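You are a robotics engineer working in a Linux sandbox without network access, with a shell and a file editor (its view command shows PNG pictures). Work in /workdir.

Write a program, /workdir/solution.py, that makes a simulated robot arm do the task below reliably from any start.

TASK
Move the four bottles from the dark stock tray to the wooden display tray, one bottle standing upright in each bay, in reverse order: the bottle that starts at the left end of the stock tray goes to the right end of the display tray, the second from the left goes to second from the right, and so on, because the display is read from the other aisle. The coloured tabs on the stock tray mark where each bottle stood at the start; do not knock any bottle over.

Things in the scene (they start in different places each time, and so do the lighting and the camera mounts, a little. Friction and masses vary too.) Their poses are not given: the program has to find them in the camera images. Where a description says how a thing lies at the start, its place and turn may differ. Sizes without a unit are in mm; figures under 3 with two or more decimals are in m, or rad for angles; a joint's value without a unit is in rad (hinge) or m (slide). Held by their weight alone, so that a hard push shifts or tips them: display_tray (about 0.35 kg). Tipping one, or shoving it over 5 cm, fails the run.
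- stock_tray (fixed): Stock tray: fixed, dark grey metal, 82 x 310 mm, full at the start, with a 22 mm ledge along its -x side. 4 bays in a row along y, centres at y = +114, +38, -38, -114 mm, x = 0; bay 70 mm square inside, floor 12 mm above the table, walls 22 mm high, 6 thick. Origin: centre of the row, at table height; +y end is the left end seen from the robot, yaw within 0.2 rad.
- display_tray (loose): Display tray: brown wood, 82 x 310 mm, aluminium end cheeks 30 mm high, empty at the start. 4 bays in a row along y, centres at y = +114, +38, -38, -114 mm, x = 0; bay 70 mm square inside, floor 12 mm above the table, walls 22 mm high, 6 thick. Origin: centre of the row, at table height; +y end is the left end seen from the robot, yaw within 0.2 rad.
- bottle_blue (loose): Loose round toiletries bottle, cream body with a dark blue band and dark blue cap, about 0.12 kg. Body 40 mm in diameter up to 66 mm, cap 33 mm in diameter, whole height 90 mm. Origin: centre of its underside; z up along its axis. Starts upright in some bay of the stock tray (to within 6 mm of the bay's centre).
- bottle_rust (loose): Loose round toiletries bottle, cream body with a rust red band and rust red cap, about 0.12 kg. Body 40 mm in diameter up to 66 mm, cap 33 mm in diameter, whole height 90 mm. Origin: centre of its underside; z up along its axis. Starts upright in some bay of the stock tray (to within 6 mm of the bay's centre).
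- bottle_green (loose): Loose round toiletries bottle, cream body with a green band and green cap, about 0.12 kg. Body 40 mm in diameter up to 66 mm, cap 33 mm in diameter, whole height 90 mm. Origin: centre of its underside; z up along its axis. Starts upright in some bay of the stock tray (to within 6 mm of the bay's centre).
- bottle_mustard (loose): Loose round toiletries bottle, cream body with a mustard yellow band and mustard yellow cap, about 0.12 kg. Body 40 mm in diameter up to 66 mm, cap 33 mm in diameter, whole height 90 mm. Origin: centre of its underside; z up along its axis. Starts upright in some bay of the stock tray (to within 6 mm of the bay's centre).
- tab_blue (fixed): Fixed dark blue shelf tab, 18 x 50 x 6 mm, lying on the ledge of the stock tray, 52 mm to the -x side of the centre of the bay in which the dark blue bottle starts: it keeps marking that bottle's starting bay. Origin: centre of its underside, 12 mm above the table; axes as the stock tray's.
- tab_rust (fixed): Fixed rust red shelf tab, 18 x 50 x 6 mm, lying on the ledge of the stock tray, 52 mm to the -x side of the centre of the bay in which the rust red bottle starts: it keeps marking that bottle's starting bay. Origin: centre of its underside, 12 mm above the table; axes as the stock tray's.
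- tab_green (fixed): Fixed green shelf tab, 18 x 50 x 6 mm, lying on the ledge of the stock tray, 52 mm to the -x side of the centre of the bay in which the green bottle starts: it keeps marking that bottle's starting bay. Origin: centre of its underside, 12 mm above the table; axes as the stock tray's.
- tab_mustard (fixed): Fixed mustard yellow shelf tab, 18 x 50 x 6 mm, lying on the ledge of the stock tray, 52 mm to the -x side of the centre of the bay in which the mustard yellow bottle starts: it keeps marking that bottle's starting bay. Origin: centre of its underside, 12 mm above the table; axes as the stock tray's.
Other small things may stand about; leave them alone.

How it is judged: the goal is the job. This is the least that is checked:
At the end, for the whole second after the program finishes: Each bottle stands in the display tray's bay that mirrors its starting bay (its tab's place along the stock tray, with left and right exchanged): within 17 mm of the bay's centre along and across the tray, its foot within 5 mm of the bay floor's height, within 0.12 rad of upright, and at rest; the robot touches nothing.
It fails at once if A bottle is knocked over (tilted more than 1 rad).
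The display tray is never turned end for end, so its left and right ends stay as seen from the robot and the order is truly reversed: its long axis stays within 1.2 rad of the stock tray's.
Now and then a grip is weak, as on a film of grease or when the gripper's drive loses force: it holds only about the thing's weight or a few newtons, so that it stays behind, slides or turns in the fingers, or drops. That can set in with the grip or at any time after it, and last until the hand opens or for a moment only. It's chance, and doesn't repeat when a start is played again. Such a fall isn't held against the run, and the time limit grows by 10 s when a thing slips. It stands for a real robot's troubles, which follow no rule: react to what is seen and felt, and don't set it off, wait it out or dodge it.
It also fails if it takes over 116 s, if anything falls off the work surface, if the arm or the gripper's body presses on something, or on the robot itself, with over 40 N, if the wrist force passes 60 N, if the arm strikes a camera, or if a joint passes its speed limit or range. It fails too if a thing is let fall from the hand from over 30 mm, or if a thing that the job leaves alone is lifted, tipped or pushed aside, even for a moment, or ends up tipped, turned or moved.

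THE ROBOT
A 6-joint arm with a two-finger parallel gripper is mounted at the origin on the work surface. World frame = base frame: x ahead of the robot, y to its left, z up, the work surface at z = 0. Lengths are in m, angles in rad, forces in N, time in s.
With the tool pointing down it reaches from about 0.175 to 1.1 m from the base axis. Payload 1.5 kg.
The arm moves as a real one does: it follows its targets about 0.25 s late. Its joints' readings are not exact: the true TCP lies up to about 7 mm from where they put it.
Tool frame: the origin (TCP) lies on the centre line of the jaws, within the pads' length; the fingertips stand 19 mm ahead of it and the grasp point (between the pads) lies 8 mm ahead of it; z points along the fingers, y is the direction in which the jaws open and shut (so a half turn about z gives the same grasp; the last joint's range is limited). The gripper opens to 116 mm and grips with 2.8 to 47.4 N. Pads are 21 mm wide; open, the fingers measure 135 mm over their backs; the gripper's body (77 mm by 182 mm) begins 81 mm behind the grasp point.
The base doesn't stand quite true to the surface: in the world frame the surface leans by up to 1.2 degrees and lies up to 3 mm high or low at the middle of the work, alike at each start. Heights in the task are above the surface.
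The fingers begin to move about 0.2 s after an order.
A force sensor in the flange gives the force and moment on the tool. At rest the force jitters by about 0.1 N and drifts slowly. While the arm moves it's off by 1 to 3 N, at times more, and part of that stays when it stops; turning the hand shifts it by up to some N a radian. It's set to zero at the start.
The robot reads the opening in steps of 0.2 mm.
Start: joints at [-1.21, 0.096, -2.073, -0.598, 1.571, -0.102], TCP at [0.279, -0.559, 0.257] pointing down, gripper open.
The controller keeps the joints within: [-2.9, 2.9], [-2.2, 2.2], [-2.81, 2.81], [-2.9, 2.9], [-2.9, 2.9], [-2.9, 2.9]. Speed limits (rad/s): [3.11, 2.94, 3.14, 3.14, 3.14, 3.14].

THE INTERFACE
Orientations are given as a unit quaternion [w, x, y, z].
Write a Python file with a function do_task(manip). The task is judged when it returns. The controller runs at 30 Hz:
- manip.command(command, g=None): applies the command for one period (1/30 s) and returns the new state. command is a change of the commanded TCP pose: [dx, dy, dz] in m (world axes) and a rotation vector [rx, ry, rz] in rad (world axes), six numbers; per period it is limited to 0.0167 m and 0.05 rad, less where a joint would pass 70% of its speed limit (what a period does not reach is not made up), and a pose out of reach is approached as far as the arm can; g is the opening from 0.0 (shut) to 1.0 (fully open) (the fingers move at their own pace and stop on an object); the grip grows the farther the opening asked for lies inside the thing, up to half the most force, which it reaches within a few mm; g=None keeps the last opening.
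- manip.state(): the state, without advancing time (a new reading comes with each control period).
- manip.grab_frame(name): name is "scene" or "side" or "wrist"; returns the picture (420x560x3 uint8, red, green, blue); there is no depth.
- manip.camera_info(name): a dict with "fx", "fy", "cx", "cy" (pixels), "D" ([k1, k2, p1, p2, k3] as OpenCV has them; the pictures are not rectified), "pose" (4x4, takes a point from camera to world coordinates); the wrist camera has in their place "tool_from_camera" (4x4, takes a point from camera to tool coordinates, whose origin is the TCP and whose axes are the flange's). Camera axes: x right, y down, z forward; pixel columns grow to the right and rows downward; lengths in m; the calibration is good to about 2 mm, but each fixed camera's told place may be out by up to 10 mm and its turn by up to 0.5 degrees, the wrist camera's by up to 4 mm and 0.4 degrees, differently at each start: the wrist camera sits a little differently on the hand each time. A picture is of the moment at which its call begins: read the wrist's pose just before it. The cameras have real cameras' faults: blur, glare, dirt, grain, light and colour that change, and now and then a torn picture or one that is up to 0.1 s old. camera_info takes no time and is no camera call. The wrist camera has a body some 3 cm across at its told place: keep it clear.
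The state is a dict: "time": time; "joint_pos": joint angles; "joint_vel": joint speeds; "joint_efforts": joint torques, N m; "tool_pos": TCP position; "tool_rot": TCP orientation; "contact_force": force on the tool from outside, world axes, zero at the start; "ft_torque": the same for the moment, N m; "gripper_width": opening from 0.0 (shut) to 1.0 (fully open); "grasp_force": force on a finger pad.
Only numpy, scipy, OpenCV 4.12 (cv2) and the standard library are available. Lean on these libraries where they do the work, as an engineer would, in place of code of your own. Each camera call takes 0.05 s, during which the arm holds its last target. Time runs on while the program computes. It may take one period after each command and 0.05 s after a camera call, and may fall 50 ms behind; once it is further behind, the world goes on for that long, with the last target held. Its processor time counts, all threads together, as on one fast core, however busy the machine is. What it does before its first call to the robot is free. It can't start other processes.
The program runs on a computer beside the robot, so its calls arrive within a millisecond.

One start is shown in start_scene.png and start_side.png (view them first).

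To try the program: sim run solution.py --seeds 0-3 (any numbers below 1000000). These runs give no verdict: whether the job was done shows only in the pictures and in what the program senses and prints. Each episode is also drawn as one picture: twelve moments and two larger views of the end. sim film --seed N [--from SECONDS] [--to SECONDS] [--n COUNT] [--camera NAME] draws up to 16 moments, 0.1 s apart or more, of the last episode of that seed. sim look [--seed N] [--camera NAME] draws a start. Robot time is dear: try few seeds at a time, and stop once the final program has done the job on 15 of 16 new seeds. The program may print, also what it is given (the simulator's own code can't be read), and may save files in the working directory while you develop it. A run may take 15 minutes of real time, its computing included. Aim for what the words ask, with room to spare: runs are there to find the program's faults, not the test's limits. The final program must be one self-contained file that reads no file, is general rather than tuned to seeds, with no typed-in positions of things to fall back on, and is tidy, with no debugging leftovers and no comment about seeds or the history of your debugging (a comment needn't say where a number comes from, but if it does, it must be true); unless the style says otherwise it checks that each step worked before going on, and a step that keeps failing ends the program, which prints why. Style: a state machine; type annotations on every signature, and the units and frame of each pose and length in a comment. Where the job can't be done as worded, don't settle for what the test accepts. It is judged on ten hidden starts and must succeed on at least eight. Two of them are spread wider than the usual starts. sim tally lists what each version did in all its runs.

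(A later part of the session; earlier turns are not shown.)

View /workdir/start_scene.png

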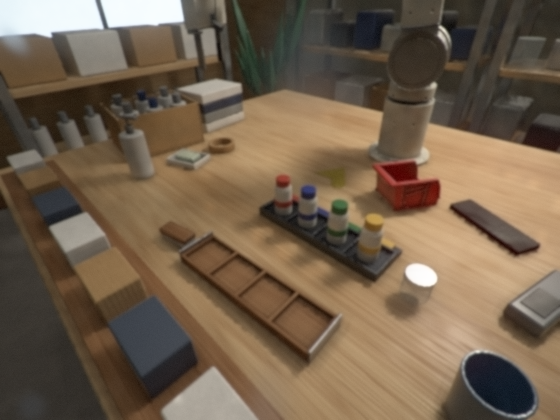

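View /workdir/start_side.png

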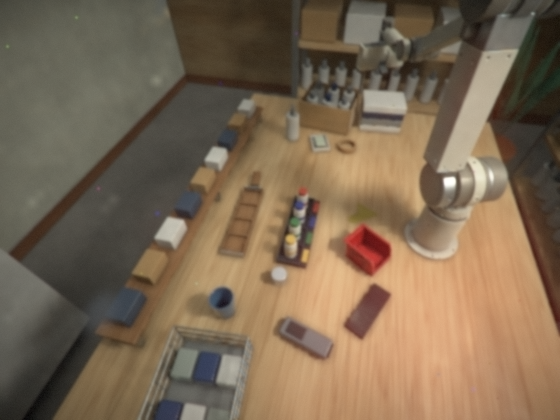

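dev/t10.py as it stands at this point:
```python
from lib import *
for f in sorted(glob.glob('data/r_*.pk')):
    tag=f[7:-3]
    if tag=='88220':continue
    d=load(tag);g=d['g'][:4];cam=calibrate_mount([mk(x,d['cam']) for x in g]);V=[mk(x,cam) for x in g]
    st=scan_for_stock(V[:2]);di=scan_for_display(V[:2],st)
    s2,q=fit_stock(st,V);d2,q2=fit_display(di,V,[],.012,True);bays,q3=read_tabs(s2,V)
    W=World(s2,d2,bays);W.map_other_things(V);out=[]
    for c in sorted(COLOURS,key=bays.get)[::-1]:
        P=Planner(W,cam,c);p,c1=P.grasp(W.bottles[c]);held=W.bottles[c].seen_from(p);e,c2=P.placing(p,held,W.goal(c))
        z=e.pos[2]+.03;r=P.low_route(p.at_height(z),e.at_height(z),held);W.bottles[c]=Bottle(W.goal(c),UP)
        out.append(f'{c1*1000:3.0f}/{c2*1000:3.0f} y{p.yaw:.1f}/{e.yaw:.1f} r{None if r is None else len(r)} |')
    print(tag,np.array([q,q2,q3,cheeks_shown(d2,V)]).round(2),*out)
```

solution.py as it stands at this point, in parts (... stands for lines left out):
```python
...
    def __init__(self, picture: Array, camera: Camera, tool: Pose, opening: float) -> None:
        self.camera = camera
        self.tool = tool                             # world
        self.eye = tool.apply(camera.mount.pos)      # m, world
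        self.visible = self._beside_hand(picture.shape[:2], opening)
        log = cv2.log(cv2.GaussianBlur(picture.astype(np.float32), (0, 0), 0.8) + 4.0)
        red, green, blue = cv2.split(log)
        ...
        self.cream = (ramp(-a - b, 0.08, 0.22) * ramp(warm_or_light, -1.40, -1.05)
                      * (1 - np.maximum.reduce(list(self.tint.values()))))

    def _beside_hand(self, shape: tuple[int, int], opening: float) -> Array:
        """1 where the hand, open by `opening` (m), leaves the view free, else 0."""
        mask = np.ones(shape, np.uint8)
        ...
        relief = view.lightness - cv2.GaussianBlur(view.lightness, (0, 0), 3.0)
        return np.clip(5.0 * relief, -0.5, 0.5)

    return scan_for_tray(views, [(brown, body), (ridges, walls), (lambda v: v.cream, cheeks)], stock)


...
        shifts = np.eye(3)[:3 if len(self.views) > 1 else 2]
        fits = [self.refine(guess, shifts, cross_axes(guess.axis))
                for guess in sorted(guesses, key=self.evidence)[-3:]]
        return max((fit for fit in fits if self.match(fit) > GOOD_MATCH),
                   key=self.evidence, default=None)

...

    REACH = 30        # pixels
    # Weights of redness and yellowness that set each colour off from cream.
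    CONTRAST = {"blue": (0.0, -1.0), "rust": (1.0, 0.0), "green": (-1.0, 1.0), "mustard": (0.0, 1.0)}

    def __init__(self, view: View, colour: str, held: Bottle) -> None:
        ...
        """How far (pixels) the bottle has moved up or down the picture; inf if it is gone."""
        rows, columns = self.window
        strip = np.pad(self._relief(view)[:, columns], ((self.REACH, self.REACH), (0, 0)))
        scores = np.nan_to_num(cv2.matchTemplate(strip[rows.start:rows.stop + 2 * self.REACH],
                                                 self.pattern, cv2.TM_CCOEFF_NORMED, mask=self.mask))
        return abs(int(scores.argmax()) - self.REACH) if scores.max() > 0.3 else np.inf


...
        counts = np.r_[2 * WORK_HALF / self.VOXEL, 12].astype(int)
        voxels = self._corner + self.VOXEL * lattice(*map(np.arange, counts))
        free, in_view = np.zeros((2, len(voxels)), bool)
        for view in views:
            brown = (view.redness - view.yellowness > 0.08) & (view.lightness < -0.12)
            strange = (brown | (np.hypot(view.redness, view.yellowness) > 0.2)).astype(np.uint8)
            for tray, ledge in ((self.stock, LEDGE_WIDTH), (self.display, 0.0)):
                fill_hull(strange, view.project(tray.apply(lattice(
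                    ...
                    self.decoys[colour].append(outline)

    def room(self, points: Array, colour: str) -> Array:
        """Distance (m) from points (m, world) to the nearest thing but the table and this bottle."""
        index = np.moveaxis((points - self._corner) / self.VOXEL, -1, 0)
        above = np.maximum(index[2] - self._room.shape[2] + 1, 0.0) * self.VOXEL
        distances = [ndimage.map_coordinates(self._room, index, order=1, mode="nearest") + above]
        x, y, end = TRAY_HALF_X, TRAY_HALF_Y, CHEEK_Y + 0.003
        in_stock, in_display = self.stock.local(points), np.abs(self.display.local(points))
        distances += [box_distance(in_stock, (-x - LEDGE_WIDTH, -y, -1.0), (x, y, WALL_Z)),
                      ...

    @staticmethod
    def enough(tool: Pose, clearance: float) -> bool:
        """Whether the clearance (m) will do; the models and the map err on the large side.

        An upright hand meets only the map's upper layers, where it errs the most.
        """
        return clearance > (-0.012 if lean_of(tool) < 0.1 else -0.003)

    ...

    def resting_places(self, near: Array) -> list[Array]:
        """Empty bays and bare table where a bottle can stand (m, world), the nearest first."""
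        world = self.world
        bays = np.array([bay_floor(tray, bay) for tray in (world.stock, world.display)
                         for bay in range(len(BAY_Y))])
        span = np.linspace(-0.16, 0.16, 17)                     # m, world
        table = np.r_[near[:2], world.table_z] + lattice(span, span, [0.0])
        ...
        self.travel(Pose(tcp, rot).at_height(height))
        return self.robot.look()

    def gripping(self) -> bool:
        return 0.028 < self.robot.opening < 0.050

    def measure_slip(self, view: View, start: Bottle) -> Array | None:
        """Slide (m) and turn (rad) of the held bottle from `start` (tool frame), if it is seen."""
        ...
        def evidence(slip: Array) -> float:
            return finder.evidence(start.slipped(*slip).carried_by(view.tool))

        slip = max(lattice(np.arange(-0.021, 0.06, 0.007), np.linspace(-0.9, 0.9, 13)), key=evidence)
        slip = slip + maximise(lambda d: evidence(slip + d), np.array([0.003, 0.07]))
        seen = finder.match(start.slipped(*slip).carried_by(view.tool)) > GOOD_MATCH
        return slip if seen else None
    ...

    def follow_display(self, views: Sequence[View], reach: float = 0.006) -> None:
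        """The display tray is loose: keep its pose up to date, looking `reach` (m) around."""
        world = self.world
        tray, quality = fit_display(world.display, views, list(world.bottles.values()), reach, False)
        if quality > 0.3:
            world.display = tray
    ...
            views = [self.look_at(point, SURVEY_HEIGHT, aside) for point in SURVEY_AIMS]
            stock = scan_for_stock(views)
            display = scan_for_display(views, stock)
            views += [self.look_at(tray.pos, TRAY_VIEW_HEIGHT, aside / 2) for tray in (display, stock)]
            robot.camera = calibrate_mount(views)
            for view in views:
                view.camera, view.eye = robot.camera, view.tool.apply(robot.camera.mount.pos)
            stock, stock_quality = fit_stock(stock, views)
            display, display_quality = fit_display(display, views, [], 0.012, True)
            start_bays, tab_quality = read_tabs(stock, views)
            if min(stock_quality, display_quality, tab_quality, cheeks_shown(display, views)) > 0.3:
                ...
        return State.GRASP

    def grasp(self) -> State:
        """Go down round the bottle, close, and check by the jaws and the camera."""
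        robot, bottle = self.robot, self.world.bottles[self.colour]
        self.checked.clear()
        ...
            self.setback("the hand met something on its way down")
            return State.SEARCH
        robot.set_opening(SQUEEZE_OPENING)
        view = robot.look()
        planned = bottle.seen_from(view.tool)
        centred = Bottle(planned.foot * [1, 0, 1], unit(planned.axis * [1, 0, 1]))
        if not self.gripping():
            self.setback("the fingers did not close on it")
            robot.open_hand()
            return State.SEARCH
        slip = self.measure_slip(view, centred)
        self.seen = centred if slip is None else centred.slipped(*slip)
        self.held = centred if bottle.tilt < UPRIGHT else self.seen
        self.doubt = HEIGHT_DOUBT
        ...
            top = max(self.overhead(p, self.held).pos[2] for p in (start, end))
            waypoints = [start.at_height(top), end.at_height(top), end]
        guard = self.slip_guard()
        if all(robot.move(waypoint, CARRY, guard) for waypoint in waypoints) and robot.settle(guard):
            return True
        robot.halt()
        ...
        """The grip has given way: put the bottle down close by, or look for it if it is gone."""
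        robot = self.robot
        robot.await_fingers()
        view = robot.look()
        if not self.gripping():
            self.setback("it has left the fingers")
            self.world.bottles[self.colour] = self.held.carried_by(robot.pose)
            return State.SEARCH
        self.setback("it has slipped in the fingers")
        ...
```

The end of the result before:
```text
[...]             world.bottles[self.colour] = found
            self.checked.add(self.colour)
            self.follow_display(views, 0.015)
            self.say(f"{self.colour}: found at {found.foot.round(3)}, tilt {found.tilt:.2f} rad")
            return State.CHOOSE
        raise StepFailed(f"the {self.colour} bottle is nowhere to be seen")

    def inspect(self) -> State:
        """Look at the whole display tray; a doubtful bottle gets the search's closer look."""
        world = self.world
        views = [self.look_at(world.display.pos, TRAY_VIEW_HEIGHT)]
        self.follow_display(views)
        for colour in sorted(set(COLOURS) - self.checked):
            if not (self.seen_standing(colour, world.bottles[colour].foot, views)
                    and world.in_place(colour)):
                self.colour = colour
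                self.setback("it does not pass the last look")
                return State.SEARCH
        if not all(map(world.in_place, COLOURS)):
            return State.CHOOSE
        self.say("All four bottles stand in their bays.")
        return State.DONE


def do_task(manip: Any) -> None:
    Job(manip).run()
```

```bash
cd /workdir; python3 - <<'E'
exec(open('dev/ed.py').read())
rep('''        above = np.maximum(index[2] - self._room.shape[2] + 1, 0.0) * self.VOXEL
        distances = [ndimage.map_coordinates(self._room, index, order=1, mode="nearest") + above]
''','''        above_map = np.maximum(index[2] - self._room.shape[2] + 1, 0.0) * self.VOXEL
        # Mapped from overhead, low things reach too high: the upper layers count for less.
        leeway = above_map + 0.6 * np.maximum(points[..., 2] - 0.09, 0.0)
        distances = [ndimage.map_coordinates(self._room, index, order=1, mode="nearest") + leeway]
''')
rep('''        """Whether the clearance (m) will do; the models and the map err on the large side.

        An upright hand meets only the map's upper layers, where it errs the most.
        """''','''        """Whether the clearance (m) will do; the models and the map err on the large side."""''')
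rep("if self.match(fit) > GOOD_MATCH),","if fit.tilt < 2.1 and self.match(fit) > GOOD_MATCH),")
rep('''        slip = max(lattice(np.arange(-0.021, 0.06, 0.007), np.linspace(-0.9, 0.9, 13)), key=evidence)
''','''        slides, turns = np.arange(-0.021, 0.06, 0.007), np.linspace(-0.9, 0.9, 13)
        slip = max(lattice(slides, turns), key=evidence)
''')
rep('''        world = self.world
        tray, quality = fit_display(world.display, views, list(world.bottles.values()), reach, False)
''','''        world, bottles = self.world, list(self.world.bottles.values())
        tray, quality = fit_display(world.display, views, bottles, reach, fit_height=False)
''')
rep('''            views += [self.look_at(tray.pos, TRAY_VIEW_HEIGHT, aside / 2) for tray in (display, stock)]
''','''            views += [self.look_at(tray.pos, TRAY_VIEW_HEIGHT, aside / 2)
                      for tray in (display, stock)]
''')
rep("[], 0.012, True)","[], 0.012, fit_height=True)")
rep('''        if all(robot.move(waypoint, CARRY, guard) for waypoint in waypoints) and robot.settle(guard):''','''        if all(robot.move(point, CARRY, guard) for point in waypoints) and robot.settle(guard):''')
rep('''    def gripping(self) -> bool:
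''','''    def gripping(self) -> bool:
        """Whether the jaws have stopped at about the width (m) of the body or the cap."""
''')
rep('''        """Go down round the bottle, close, and check by the jaws and the camera."""''','''        """Go down round the bottle, close, check the jaws, and note how it sits in them."""''')
rep('''        view = robot.look()
        planned = bottle.seen_from(view.tool)
        centred = Bottle(planned.foot * [1, 0, 1], unit(planned.axis * [1, 0, 1]))
''','')
rep('''        slip = self.measure_slip(view, centred)
''','''        view = robot.look()
        planned = bottle.seen_from(view.tool)                   # tool frame
        centred = Bottle(planned.foot * [1, 0, 1], unit(planned.axis * [1, 0, 1]))
        slip = self.measure_slip(view, centred)
''')
rep('''            for view in views:
                view.camera, view.eye = robot.camera, view.tool.apply(robot.camera.mount.pos)
''','''            for view in views:
                view.camera = robot.camera
''')
rep('''        self.eye = tool.apply(camera.mount.pos)      # m, world
''','')
rep('''    def _beside_hand(''','''    @property
    def eye(self) -> Array:
        """Where the camera is (m, world)."""
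        return self.tool.apply(self.camera.mount.pos)

    def _beside_hand(''')
rep('''    return scan_for_tray(views, [(brown, body), (ridges, walls), (lambda v: v.cream, cheeks)], stock)''','''    def metal(view: View) -> Array:
        return view.cream

    return scan_for_tray(views, [(brown, body), (ridges, walls), (metal, cheeks)], stock)''')
rep('''    CONTRAST = {"blue": (0.0, -1.0), "rust": (1.0, 0.0), "green": (-1.0, 1.0), "mustard": (0.0, 1.0)}''','''    CONTRAST = {"blue": (0, -1), "rust": (1, 0), "green": (-1, 1), "mustard": (0, 1)}''')
rep('''        scores = np.nan_to_num(cv2.matchTemplate(strip[rows.start:rows.stop + 2 * self.REACH],
                                                 self.pattern, cv2.TM_CCOEFF_NORMED, mask=self.mask))
''','''        strip = strip[rows.start:rows.stop + 2 * self.REACH]
        scores = np.nan_to_num(cv2.matchTemplate(strip, self.pattern, cv2.TM_CCOEFF_NORMED,
                                                 mask=self.mask))
''')
rep("to the nearest thing but the table and this bottle.","to anything but the table and this bottle.")
save()
E
python3 dev/t10.py; awk 'length>100{print FILENAME":"NR": "length}' solution.py; sed -n '25,/^class Robot/p' solution.py | head -420
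```

```bash
cd /workdir; sim run solution.py --seeds 100-103
```

```text
87085 [0.74 0.78 1.   1.  ]  19/ 19 y-1.6/-1.6 r3 |  19/ 19 y-1.6/-1.6 r1 |  19/ 19 y-1.6/-1.6 r1 |  17/ 19 y-1.6/-1.6 r3 |
87151 [0.55 0.8  1.   0.93]  19/ 19 y-1.7/-1.7 r3 |  19/ 19 y-1.7/-1.7 r3 |  19/ 19 y-1.7/-1.7 r1 |  19/ 19 y-1.7/-1.7 r3 |
88003 [0.63 0.68 1.   0.73]  19/ 19 y-1.6/-1.6 r3 |  19/ 19 y-1.6/-1.6 r3 |  19/ 19 y-1.6/-1.6 r1 |  19/ 19 y-1.6/-1.6 r3 |
88060 [0.54 0.82 1.   1.  ]  19/ 19 y-1.6/-1.6 r3 |  19/ 19 y-1.6/-1.6 r1 |  19/ 14 y-1.6/-1.6 r3 |  19/ 11 y-1.6/-0.4 r3 |
88268 [0.65 0.71 1.   1.  ]  19/ 19 y-1.4/-1.4 r1 |  19/ 19 y-1.4/-1.4 r1 |  19/ 19 y-1.4/-1.4 r3 |  19/ 19 y-1.4/-1.4 r3 |
88321 [0.7  0.62 1.   1.  ]  19/ 19 y-1.7/-1.7 r3 |  19/ 19 y-1.7/-1.7 r3 |  19/ 19 y-1.7/-1.7 r3 |  19/ 19 y-1.7/-1.7 r1 |
88572 [0.67 0.68 1.   1.  ]  19/ 19 y-1.7/-1.7 r3 |  19/ 19 y-1.7/-1.7 r3 |  19/ 19 y-1.7/-1.7 r1 |  19/ 19 y-1.7/-1.7 r1 |
89316 [0.59 0.7  1.   0.85]  19/ 19 y-1.7/-1.7 r3 |  19/ 19 y-1.7/-1.7 r3 |  19/ 19 y-1.7/-1.7 r1 |  19/ 19 y-1.7/-1.7 r3 |
89516 [0.75 0.6  1.   1.  ]  19/ 19 y-1.5/-1.5 r3 |  19/ 19 y-1.5/-1.5 r1 |  19/ 19 y-1.5/-1.5 r1 |  19/ 19 y-1.5/-1.5 r3 |
89553 [0.56 0.45 1.   1.  ]  19/  9 y-1.8/-1.8 r3 |  19/ 19 y-1.8/-1.8 r3 |  19/ 19 y-1.8/-1.8 r1 |  19/ 19 y-1.8/-1.8 r3 |
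89604 [0.77 0.74 1.   1.  ]  19/ 19 y-1.6/-1.6 r3 |  19/ 19 y-1.6/-1.6 r1 |  19/ 19 y-1.6/-1.6 r1 |  19/ 19 y-1.6/-1.6 r3 |
89971 [0.64 0.67 1.   1.  ]  19/ 19 y-1.7/-1.7 r3 |  19/ 19 y-1.7/-1.7 r1 |  19/ 19 y-1.7/-1.7 r3 |  19/ 19 y-1.7/-1.7 r3 |
91328 [0.58 0.69 1.   1.  ]  19/ 19 y-1.5/-1.5 r1 |  19/ 19 y-1.5/-1.5 r1 |  19/ 19 y-1.5/-1.5 r3 |  19/ 19 y-1.5/-1.5 r3 |

Array = np.ndarray
Reading = dict[str, Any]             # one state of the robot
Guard = Callable[[Reading], bool]    # true when a move must stop
Feature = Callable[["View"], Array]  # a map made from a picture
Pattern = Callable[[Array, Array], Array]   # weights of points x, y (m, tray frame)

UP = np.array([0.0, 0.0, 1.0])       # unit vector, world
COLOURS = ("blue", "rust", "green", "mustard")

# Trays: m, tray frame.
BAY_Y = (0.114, 0.038, -0.038, -0.114)
BAY_HALF = 0.035
TRAY_HALF_X, TRAY_HALF_Y = 0.041, 0.155
FLOOR_Z, WALL_Z, CHEEK_Z = 0.012, 0.022, 0.030
CHEEK_Y, LEDGE_WIDTH = 0.157, 0.022
TAB_X, TAB_Z, TAB_HALF_X, TAB_HALF_Y = -0.052, 0.018, 0.009, 0.025

# Bottle: m, bottle frame.
BODY_RADIUS, BOTTLE_HEIGHT = 0.020, 0.090
BODY, BAND, CAP = 1, 2, 3
# Its look, piece by piece: (from height, to height, lower radius, upper radius, label).
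BOTTLE_PIECES = np.array([
    (0.000, 0.022, 0.020, 0.020, BODY), (0.022, 0.038, 0.020, 0.020, BAND),
    (0.038, 0.066, 0.020, 0.020, BODY), (0.066, 0.077, 0.020, 0.015, BODY),
    (0.077, 0.090, 0.0165, 0.0165, CAP)])

# Hand and wrist: m, tool frame.
FULL_OPENING, WORK_OPENING, SQUEEZE_OPENING = 0.116, 0.068, 0.020
TIP_Z, GRASP_Z, PALM_Z, BODY_END_Z, WRIST_Z = 0.019, 0.008, -0.073, -0.170, -0.222
FINGER_HALF_X, FINGER_THICKNESS = 0.0105, 0.0095
PALM_HALF_X, PALM_HALF_Y = 0.0385, 0.091
WRIST_LINK, WRIST_RADIUS, CAMERA_RADIUS = 0.169, 0.055, 0.025

CARRY_HEIGHT = 0.042      # m above the table: a carried bottle's foot, just over the trays
HEIGHT_DOUBT = 0.013      # m: how far a floor may lie above or below where it is expected
CLEAR_HEIGHT = 0.128      # m, world z: whatever is higher passes over standing bottles
SURVEY_HEIGHT, TRAY_VIEW_HEIGHT, CLOSE_VIEW_HEIGHT = 0.52, 0.36, 0.20   # m, world z of the TCP

WORK_CENTRE = np.array([0.55, 0.0, 0.0])   # m, world: middle of the area that is searched
WORK_HALF = np.array([0.42, 0.50])         # m, world x and y: its extent
SURVEY_AIMS = WORK_CENTRE + [[0, -0.16, 0], [0, 0.16, 0]]   # m, world: two views cover it
BASE_KEEP_OUT = 0.21                       # m, world: the hand stays this far from the base axis
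CAMERA_KEEP_OUT = 0.22                     # m, world x-y: a raised TCP from a fixed camera
HAND_YAW = -np.pi / 2                      # rad, world: jaws across the rows

RATE = 30.0                                              # Hz
FAST, CARRY, SLOW, CREEP = 0.45, 0.22, 0.12, 0.018       # m/s, peak speeds
TURN_SPEED = 1.3                                         # rad/s, peak
BUMP_FORCE, TOUCH_FORCE = 12.0, 4.0                      # N, change of the wrist force

UPRIGHT = 0.15            # rad: a bottle that leans less is taken to stand
BAY_TOLERANCE = 0.013     # m, tray frame: how far from its bay's centre a bottle may stand
GOOD_MATCH = 0.5          # least agreement (0 to 1) of a bottle's model with a picture
SLIP_PIXELS = 6           # a held bottle that moves this far in the picture has slipped
MAX_SETBACKS = 8          # per bottle


class StepFailed(Exception):
    """A step keeps failing; the message says why."""


# ---------------------------------------------------------------- geometry

@dataclass(frozen=True)
class Pose:
    pos: Array        # m, origin in the parent frame (world, unless said otherwise)
    rot: Rotation     # from own axes to the parent's

    def apply(self, points: Array) -> Array:
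        """Points (m) from this frame to the parent frame."""
        return np.asarray(points) @ self.rot.as_matrix().T + self.pos

    def local(self, points: Array) -> Array:
        """Points (m) from the parent frame to this frame."""
        return (np.asarray(points) - self.pos) @ self.rot.as_matrix()

    def at_height(self, z: float) -> Pose:
        """The same pose with its origin at z (m, world)."""
        return Pose(np.r_[self.pos[:2], z], self.rot)

    @property
    def yaw(self) -> float:
        """Heading of the x axis (rad, world)."""
        x, y, _ = self.rot.apply([1.0, 0.0, 0.0])
        return float(np.arctan2(y, x))


@dataclass(frozen=True)
class Bottle:
    foot: Array       # m, world (tool frame where the bottle is called `held`)
    axis: Array       # unit vector from foot to cap, same frame

    def at(self, height: float) -> Array:
        """The point (m) on the axis at `height` (m, bottle frame)."""
        return self.foot + height * self.axis

    def seen_from(self, pose: Pose) -> Bottle:
        return Bottle(pose.local(self.foot), pose.rot.inv().apply(self.axis))

    def carried_by(self, pose: Pose) -> Bottle:
        return Bottle(pose.apply(self.foot), pose.rot.apply(self.axis))

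    def slipped(self, slide: float, turn: float) -> Bottle:
        """A held bottle (tool frame), turned about the jaws' axis (rad) and slid foot first (m)."""
        turned = self.carried_by(Pose(np.zeros(3), Rotation.from_rotvec([0.0, turn, 0.0])))
        return Bottle(turned.at(-slide), turned.axis)

    @property
    def tilt(self) -> float:
        return angle_between(self.axis, UP)


def unit(vector: Array) -> Array:
    return vector / np.linalg.norm(vector)


def angle_between(a: Array, b: Array) -> float:
    return float(np.arccos(np.clip(unit(a) @ unit(b), -1.0, 1.0)))


def about_z(angle: float) -> Rotation:
    return Rotation.from_rotvec(angle * UP)


def turn_onto(a: Array, b: Array) -> Rotation:
    """The least rotation that takes direction a to direction b."""
    return Rotation.align_vectors([b], [a])[0]


def pointing_down(yaw: float) -> Rotation:
    return about_z(yaw) * Rotation.from_rotvec([np.pi, 0.0, 0.0])


def lean_and_yaw(rot: Rotation) -> Array:
    """A tool orientation as [lean rotation vector, yaw] (rad, world)."""
    lean = turn_onto(-UP, rot.apply(UP))
    return np.r_[lean.as_rotvec(), Pose(np.zeros(3), lean.inv() * rot).yaw]


def lean_of(tool: Pose) -> float:
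    """Angle (rad) of the fingers from straight down."""
    return angle_between(tool.rot.apply(UP), -UP)


def lattice(*axes: Iterable[float]) -> Array:
    """All combinations of the given coordinates, one per row."""
    return np.stack(np.meshgrid(*axes, indexing="ij"), -1).reshape(-1, len(axes))


def cross_axes(axis: Array) -> Array:
    """Two unit vectors (rows) at right angles to `axis` and to each other."""
    return np.linalg.svd(axis[None])[2][1:]


def bay_floor(tray: Pose, bay: int) -> Array:
    """Centre of a bay's floor (m, world)."""
    return tray.apply([0.0, BAY_Y[bay], FLOOR_Z])


def maximise(score: Callable[[Array], float], steps: Sequence[float]) -> Array:
    """The offset near zero with the best score; `steps` gives each parameter's scale."""
    size = len(steps)
    simplex = np.vstack([np.zeros(size), np.eye(size)])
    options = {"initial_simplex": simplex, "xatol": 0.05, "fatol": np.inf, "maxfev": 60 * size}
    return steps * minimize(lambda p: -score(p * steps), simplex[0], method="Nelder-Mead",
                            options=options).x


# ---------------------------------------------------------------- pictures

@dataclass(frozen=True)
class Camera:
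    focal: Array      # pixels
    centre: Array     # pixels
    radial: Array     # k1, k2, k3
    mount: Pose       # m, tool frame

    @staticmethod
    def from_info(info: dict[str, Any]) -> Camera:
        matrix = np.asarray(info["tool_from_camera"])
        return Camera(np.array([info["fx"], info["fy"]]), np.array([info["cx"], info["cy"]]),
                      np.asarray(info["D"])[[0, 1, 4]],
                      Pose(matrix[:3, 3].copy(), Rotation.from_matrix(matrix[:3, :3])))

    def project(self, points: Array) -> Array:
        """Pixels of points (m, tool frame)."""
        local = self.mount.local(points)
        flat = local[..., :2] / np.maximum(local[..., 2:], 0.01)
        r2 = np.minimum((flat ** 2).sum(-1, keepdims=True), 1.0)
        k1, k2, k3 = self.radial
        return flat * (1 + r2 * (k1 + r2 * (k2 + r2 * k3))) * self.focal + self.centre


def ramp(values: Array, low: float, high: float) -> Array:
    return np.clip((values - low) / (high - low), 0.0, 1.0)


def sample(image: Array, pixels: Array, outside: float = 0.0) -> Array:
    """Bilinear samples of a one-channel image."""
    return ndimage.map_coordinates(image, [pixels[..., 1], pixels[..., 0]], order=1, cval=outside)


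def fill_hull(image: Array, pixels: Array, value: int) -> None:
    hull = cv2.convexHull(np.rint(pixels * 16).astype(np.int32))
    cv2.fillConvexPoly(image, hull, value, shift=4)


def paint_bottle(view: View, bottle: Bottle) -> tuple[tuple[slice, slice], Array]:
    """A window of the picture and, in it, the labels of the bottle's pieces (0 beside it)."""
    pieces = BOTTLE_PIECES
    angles = np.linspace(0.0, 2 * np.pi, 20, endpoint=False)
    ring = np.c_[np.cos(angles), np.sin(angles)] @ cross_axes(bottle.axis)
    rims = bottle.foot + pieces[:, :2, None, None] * bottle.axis + pieces[:, 2:4, None, None] * ring
    pixels = view.project(rims.reshape(len(pieces), -1, 3))
    size = view.visible.shape[::-1]
    low = np.clip(pixels.min((0, 1)).astype(int), 0, np.subtract(size, 1))
    high = np.clip(pixels.max((0, 1)).astype(int) + 2, low + 1, size)
    labels = np.zeros((high - low)[::-1], np.uint8)
    eye_height = (view.eye - bottle.foot) @ bottle.axis
    for i in np.argsort(-np.abs(pieces[:, :2].mean(1) - eye_height)):
        fill_hull(labels, pixels[i] - low, int(pieces[i, 4]))
    return (slice(low[1], high[1]), slice(low[0], high[0])), labels


class View:
    """A wrist picture, as colour maps measured against the table's own colour."""

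    def __init__(self, picture: Array, camera: Camera, tool: Pose, opening: float) -> None:
        self.camera = camera
        self.tool = tool                             # world
        self.visible = self._beside_hand(picture.shape[:2], opening)
        log = cv2.log(cv2.GaussianBlur(picture.astype(np.float32), (0, 0), 0.8) + 4.0)
        red, green, blue = cv2.split(log)
        maps = np.array([red - green, green - blue, (red + green + blue) / 3])
        maps -= self._table_colour(maps[:, ::4, ::4][:, self.visible[::4, ::4] > 0])[:, None, None]
        self.redness, self.yellowness, self.lightness = maps
        a, b = self.redness, self.yellowness
        self.tint = {
            "blue": np.minimum(ramp(0.6 * a - b, 0.27, 0.42), ramp(-a, 0.0, 0.10)),
            "rust": np.minimum(ramp(a - b, 0.22, 0.36), ramp(a, -0.04, 0.08)),
            "green": np.minimum(ramp(b - a, 0.08, 0.28), ramp(-a, 0.17, 0.31)),
            "mustard": np.minimum(ramp(b - 0.8 * a, -0.04, 0.18), ramp(a, -0.24, -0.12))}
        warm_or_light = self.lightness + 1.5 * (a + b)          # the stock tray is neither
        self.cream = (ramp(-a - b, 0.08, 0.22) * ramp(warm_or_light, -1.40, -1.05)
                      * (1 - np.maximum.reduce(list(self.tint.values()))))

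    @property
    def eye(self) -> Array:
        """Where the camera is (m, world)."""
        return self.tool.apply(self.camera.mount.pos)

    def _beside_hand(self, shape: tuple[int, int], opening: float) -> Array:
        """1 where the hand, open by `opening` (m), leaves the view free, else 0."""
        mask = np.ones(shape, np.uint8)
        inner, x = opening / 2, FINGER_HALF_X + 0.002          # m, tool frame
        boxes = [((-0.04, 0.004), (-0.12, 0.12), (PALM_Z, PALM_Z))]
        for side in (-1, 1):
            boxes.append(((-x, x), (side * (inner - 0.001), side * (inner + 0.012)),
                          (PALM_Z, TIP_Z + 0.002)))
            boxes.append(((-x, x), (side * inner, side * 0.12), (PALM_Z, PALM_Z)))
        for box in boxes:
            fill_hull(mask, self.camera.project(lattice(*box)), 0)
        return mask.astype(np.float32)

    @staticmethod
    def _table_colour(samples: Array) -> Array:
        """Median of the lighter half of the wood-coloured samples."""
        a, b, _ = samples
        wooden = (a > 0.03) & (a < 0.45) & (b > 0.10) & (b < 0.65)
        if wooden.mean() > 0.05:
            samples = samples[:, wooden]
        return np.median(samples[:, samples[2] >= np.median(samples[2])], axis=1)

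    def project(self, points: Array) -> Array:
        """Pixels of points (m, world)."""
        return self.camera.project(self.tool.local(points))

    def on_plane(self, pixels: Array, z: float) -> Array:
        """The points (m, world) at height z that are seen at pixels; distortion is neglected."""
        rays = np.insert((pixels - self.camera.centre) / self.camera.focal, 2, 1.0, axis=-1)
        rays = (self.tool.rot * self.camera.mount.rot).apply(rays)
        return self.eye + rays * (z - self.eye[2]) / rays[..., 2:]

    def undo_glare(self, colour: str, points: Array) -> None:
        """Stretch a washed-out colour that is known to show at some of the points (m, world)."""
        strongest = np.percentile(sample(self.tint[colour], self.project(points)), 85)
        self.tint[colour] = ramp(self.tint[colour], 0.0, max(strongest, 0.3))

    def without(self, bottles: Iterable[Bottle]) -> Array:
        """The visibility map with these bottles blanked out."""
        weight = self.visible.copy()
        for bottle in bottles:
            window, labels = paint_bottle(self, bottle)
            weight[window][labels > 0] = 0.0
        return weight


def calibrate_mount(views: Sequence[View]) -> Camera:
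    """The camera, shifted on the hand so that the fully open fingers are where it sees them."""
    camera = views[0].camera
    inner, outer, pad_x, pad_z = FULL_OPENING / 2, 0.0666, 0.0095, 0.018    # m, tool frame
    edges = np.array([np.linspace(start, end, 12) for s in (-1, 1) for start, end in (
        ((0.008, s * inner, pad_z), (-0.008, s * inner, pad_z)),
        ((-pad_x, s * inner, 0.015), (-pad_x, s * inner, -0.030)),
        ((FINGER_HALF_X, s * outer, 0.017), (FINGER_HALF_X, s * outer, -0.010)),
        ((FINGER_HALF_X, s * 0.0615, TIP_Z), (FINGER_HALF_X, s * 0.066, TIP_Z)))])
    pixels = camera.project(edges)
    along = pixels[:, -1] - pixels[:, 0]
    normals = (along[:, ::-1] * [1, -1] / np.linalg.norm(along, axis=1, keepdims=True))[:, None]
    middles = camera.project(np.array([[0.0, s * 0.062, 0.005] for s in (-1, 1)]).repeat(4, 0))
    normals *= np.sign(((pixels[:, :1] - middles[:, None]) * normals).sum(-1, keepdims=True))
    woodiness = np.median([v.lightness + v.redness + v.yellowness for v in views], axis=0)

    def contrast(shift: Array) -> float:
        at = camera.project(edges - shift)
        step = sample(woodiness, at + 1.2 * normals) - sample(woodiness, at - 1.2 * normals)
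        return float(np.tanh(step.mean(1)).mean() - 0.01 * (shift[2] / 0.003) ** 2)

    span = np.linspace(-0.006, 0.006, 13)                       # m, tool frame
    shift = max(lattice(span, span, [0.0]), key=contrast)
    shift = shift + maximise(lambda d: contrast(shift + d), np.full(3, 0.001))
    if contrast(shift) < 0.1:
        print("The fingers are not seen clearly; the told camera mount is used.")
        return camera
    return replace(camera, mount=Pose(camera.mount.pos + shift, camera.mount.rot))


# ---------------------------------------------------------------- finding the trays

def outlines(centre_x: float, half_x: float, half_y: float, z: float) -> tuple[Array, Array]:
    """Points on the sides of one rectangle per bay (m, tray frame), and outward normals."""
    along = np.linspace(-0.75, 0.75, 9)[:, None]
    points, normals = [], []
    for y, (nx, ny) in product(BAY_Y, ((1, 0), (-1, 0), (0, 1), (0, -1))):
        normal = np.array([nx, ny, 0.0])
        points.append([centre_x, y, z] + (normal + along * [ny, nx, 0]) * [half_x, half_y, 0])
        normals.append([normal])
    return np.array(points), np.array(normals)


def fit_outlines(tray: Pose, points: Array, normals: Array,
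                 layers: Sequence[tuple[View, Array, Array]], reach: float,
                 fit_height: bool) -> tuple[Pose, float]:
    """Move a tray by up to about `reach` (m) so that the maps rise along the normals.

    A layer is (view, map, weight). Returns the pose and the mean step, at most 1.
    """
    sides = np.array([points + 0.002 * normals, points - 0.002 * normals])    # m, tray frame

    def moved(d: Array) -> Pose:
        """d: x, y (m, world), yaw (rad) and, if present, z (m, world)."""
        return Pose(tray.pos + np.r_[d[:2], d[3:].sum()], about_z(d[2]) * tray.rot)

    weights = [sample(weight, view.project(tray.apply(sides))).min(0) for view, _, weight in layers]
    total = max(sum(w.sum() for w in weights), 0.25 * points[..., 0].size)

    def step(d: Array) -> float:
        at = moved(d).apply(sides)
        pairs = [sample(image, view.project(at)) for view, image, _ in layers]
        return sum((np.tanh(p[0] - p[1]) * w).sum() for p, w in zip(pairs, weights)) / total

    span = np.arange(-reach, reach + 1e-6, 0.003)               # m, world
    start = max(lattice(span, span, [-0.02, 0.0, 0.02]), key=step)
    start = np.r_[start, [0.0] * fit_height]
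    best = start + maximise(lambda d: step(start + d),
                            np.array([0.002, 0.002, 0.01, 0.004])[:len(start)])
    return moved(best), step(best)


def fit_display(tray: Pose, views: Sequence[View], bottles: Sequence[Bottle],
                reach: float, fit_height: bool) -> tuple[Pose, float]:
    """Fit to the rims of the bays: the walls' tops are lighter than the insides."""
    layers = [(v, 5.0 * v.lightness, v.without(bottles)) for v in views]
    return fit_outlines(tray, *outlines(0.0, BAY_HALF, BAY_HALF, WALL_Z), layers, reach, fit_height)


def fit_stock(tray: Pose, views: Sequence[View]) -> tuple[Pose, float]:
    """Fit to the edges of the coloured tabs."""
    layers = [(v, -sum(v.tint.values()) - 2.0 * v.lightness, v.visible) for v in views]
    return fit_outlines(tray, *outlines(TAB_X, TAB_HALF_X, TAB_HALF_Y, TAB_Z), layers, 0.006, True)


def scan_for_tray(views: Sequence[View], layers: Sequence[tuple[Feature, Pattern]],
                  away_from: Pose | None = None) -> Pose:
    """The tray pose (world) at which the features, seen from above, best fit their patterns."""
    cell = 0.003                                                # m
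    xs, ys = (np.arange(-half, half, cell) for half in WORK_HALF)
    points = (WORK_CENTRE + lattice(xs, ys, [TAB_Z])).reshape(len(xs), len(ys), 3)
    pixels = [view.project(points) for view in views]
    cover = np.maximum(sum(sample(v.visible, p) for v, p in zip(views, pixels)), 1.0)
    plans = [sum(sample(feature(v) * v.visible, p) for v, p in zip(views, pixels)) / cover
             for feature, _ in layers]
    allowed = np.ones(points.shape[:2], bool)
    if away_from is not None:
        allowed = (np.abs(away_from.local(points)[..., :2]) > [0.07, 0.28]).any(-1)
    offsets = cell * lattice(np.arange(-45, 46), np.arange(-65, 66), [0]).reshape(91, 131, 3)
    found = []
    for yaw in np.arange(-0.40, 0.401, 0.04):
        x, y, _ = np.moveaxis(offsets @ about_z(yaw).as_matrix(), -1, 0)
        score = sum(cv2.filter2D(plan, -1, pattern(x, y).astype(np.float32),
                                 borderType=cv2.BORDER_CONSTANT)
                    for plan, (_, pattern) in zip(plans, layers))
        at = np.unravel_index(np.argmax(np.where(allowed, score, -np.inf)), score.shape)
        found.append((score[at], Pose(points[at] - TAB_Z * UP, about_z(yaw))))
    return max(found, key=lambda item: item[0])[1]


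def more_than(inside: Array, *around: Array) -> Array:
    """Weights giving the mean over `inside` less the average of the means over the others."""
    return inside / inside.sum() - sum(region / region.sum() for region in around) / len(around)


def along_bays(y: Array) -> Array:
    """Distance (m) from y (tray frame) to the nearest bay centre."""
    return np.abs(y[..., None] - BAY_Y).min(-1)


def scan_for_stock(views: Sequence[View]) -> Pose:
    def tabs(x: Array, y: Array) -> Array:
```

```text
seed 100: ran (58.48 s, 1.19 s of it while the program computed)
  peaks (forces smoothed over 0.04 s; joint_speed as a share of its limit): {'wrist_N': 14.86, 'joint_speed': 0.37}
  printed:
      7.8 s  stock, left to right: green, blue, rust, mustard
     20.8 s  mustard: in its bay
     32.7 s  rust: in its bay
     43.8 s  blue: in its bay
     55.6 s  green: in its bay
     57.2 s  All four bottles stand in their bays.
seed 101: ran (62.33 s, 1.32 s of it while the program computed)
  peaks (forces smoothed over 0.04 s; joint_speed as a share of its limit): {'wrist_N': 28.86, 'joint_speed': 0.37}
  printed:
      8.5 s  stock, left to right: mustard, rust, green, blue
     20.2 s  blue: in its bay
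     32.5 s  green: in its bay
     45.2 s  rust: in its bay
     59.4 s  mustard: in its bay
     61.0 s  All four bottles stand in their bays.
seed 102: ran (57.61 s, 1.19 s of it while the program computed)
  peaks (forces smoothed over 0.04 s; joint_speed as a share of its limit): {'wrist_N': 13.31, 'joint_speed': 0.37}
  printed:
      7.6 s  stock, left to right: blue, rust, mustard, green
     20.1 s  green: in its bay
     31.4 s  mustard: in its bay
     42.4 s  rust: in its bay
     54.7 s  blue: in its bay
     56.3 s  All four bottles stand in their bays.
seed 103: ran (65.78 s, 1.26 s of it while the program computed)
  peaks (forces smoothed over 0.04 s; joint_speed as a share of its limit): {'wrist_N': 22.58, 'joint_speed': 0.37}
  printed:
      7.8 s  stock, left to right: blue, mustard, rust, green
     20.6 s  green: in its bay
     25.7 s  rust: it has slipped in the fingers
     29.7 s  rust: it stands, but not yet in its bay
     40.0 s  rust: in its bay
     51.1 s  mustard: in its bay
     62.9 s  blue: in its bay
     64.5 s  All four bottles stand in their bays.
seed 100 drawn, picture: /workdir/pics/film_29_100.png
seed 101 drawn, picture: /workdir/pics/film_29_101.png
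seed 102 drawn, picture: /workdir/pics/film_29_102.png
seed 103 drawn, picture: /workdir/pics/film_29_103.png
4 run
```

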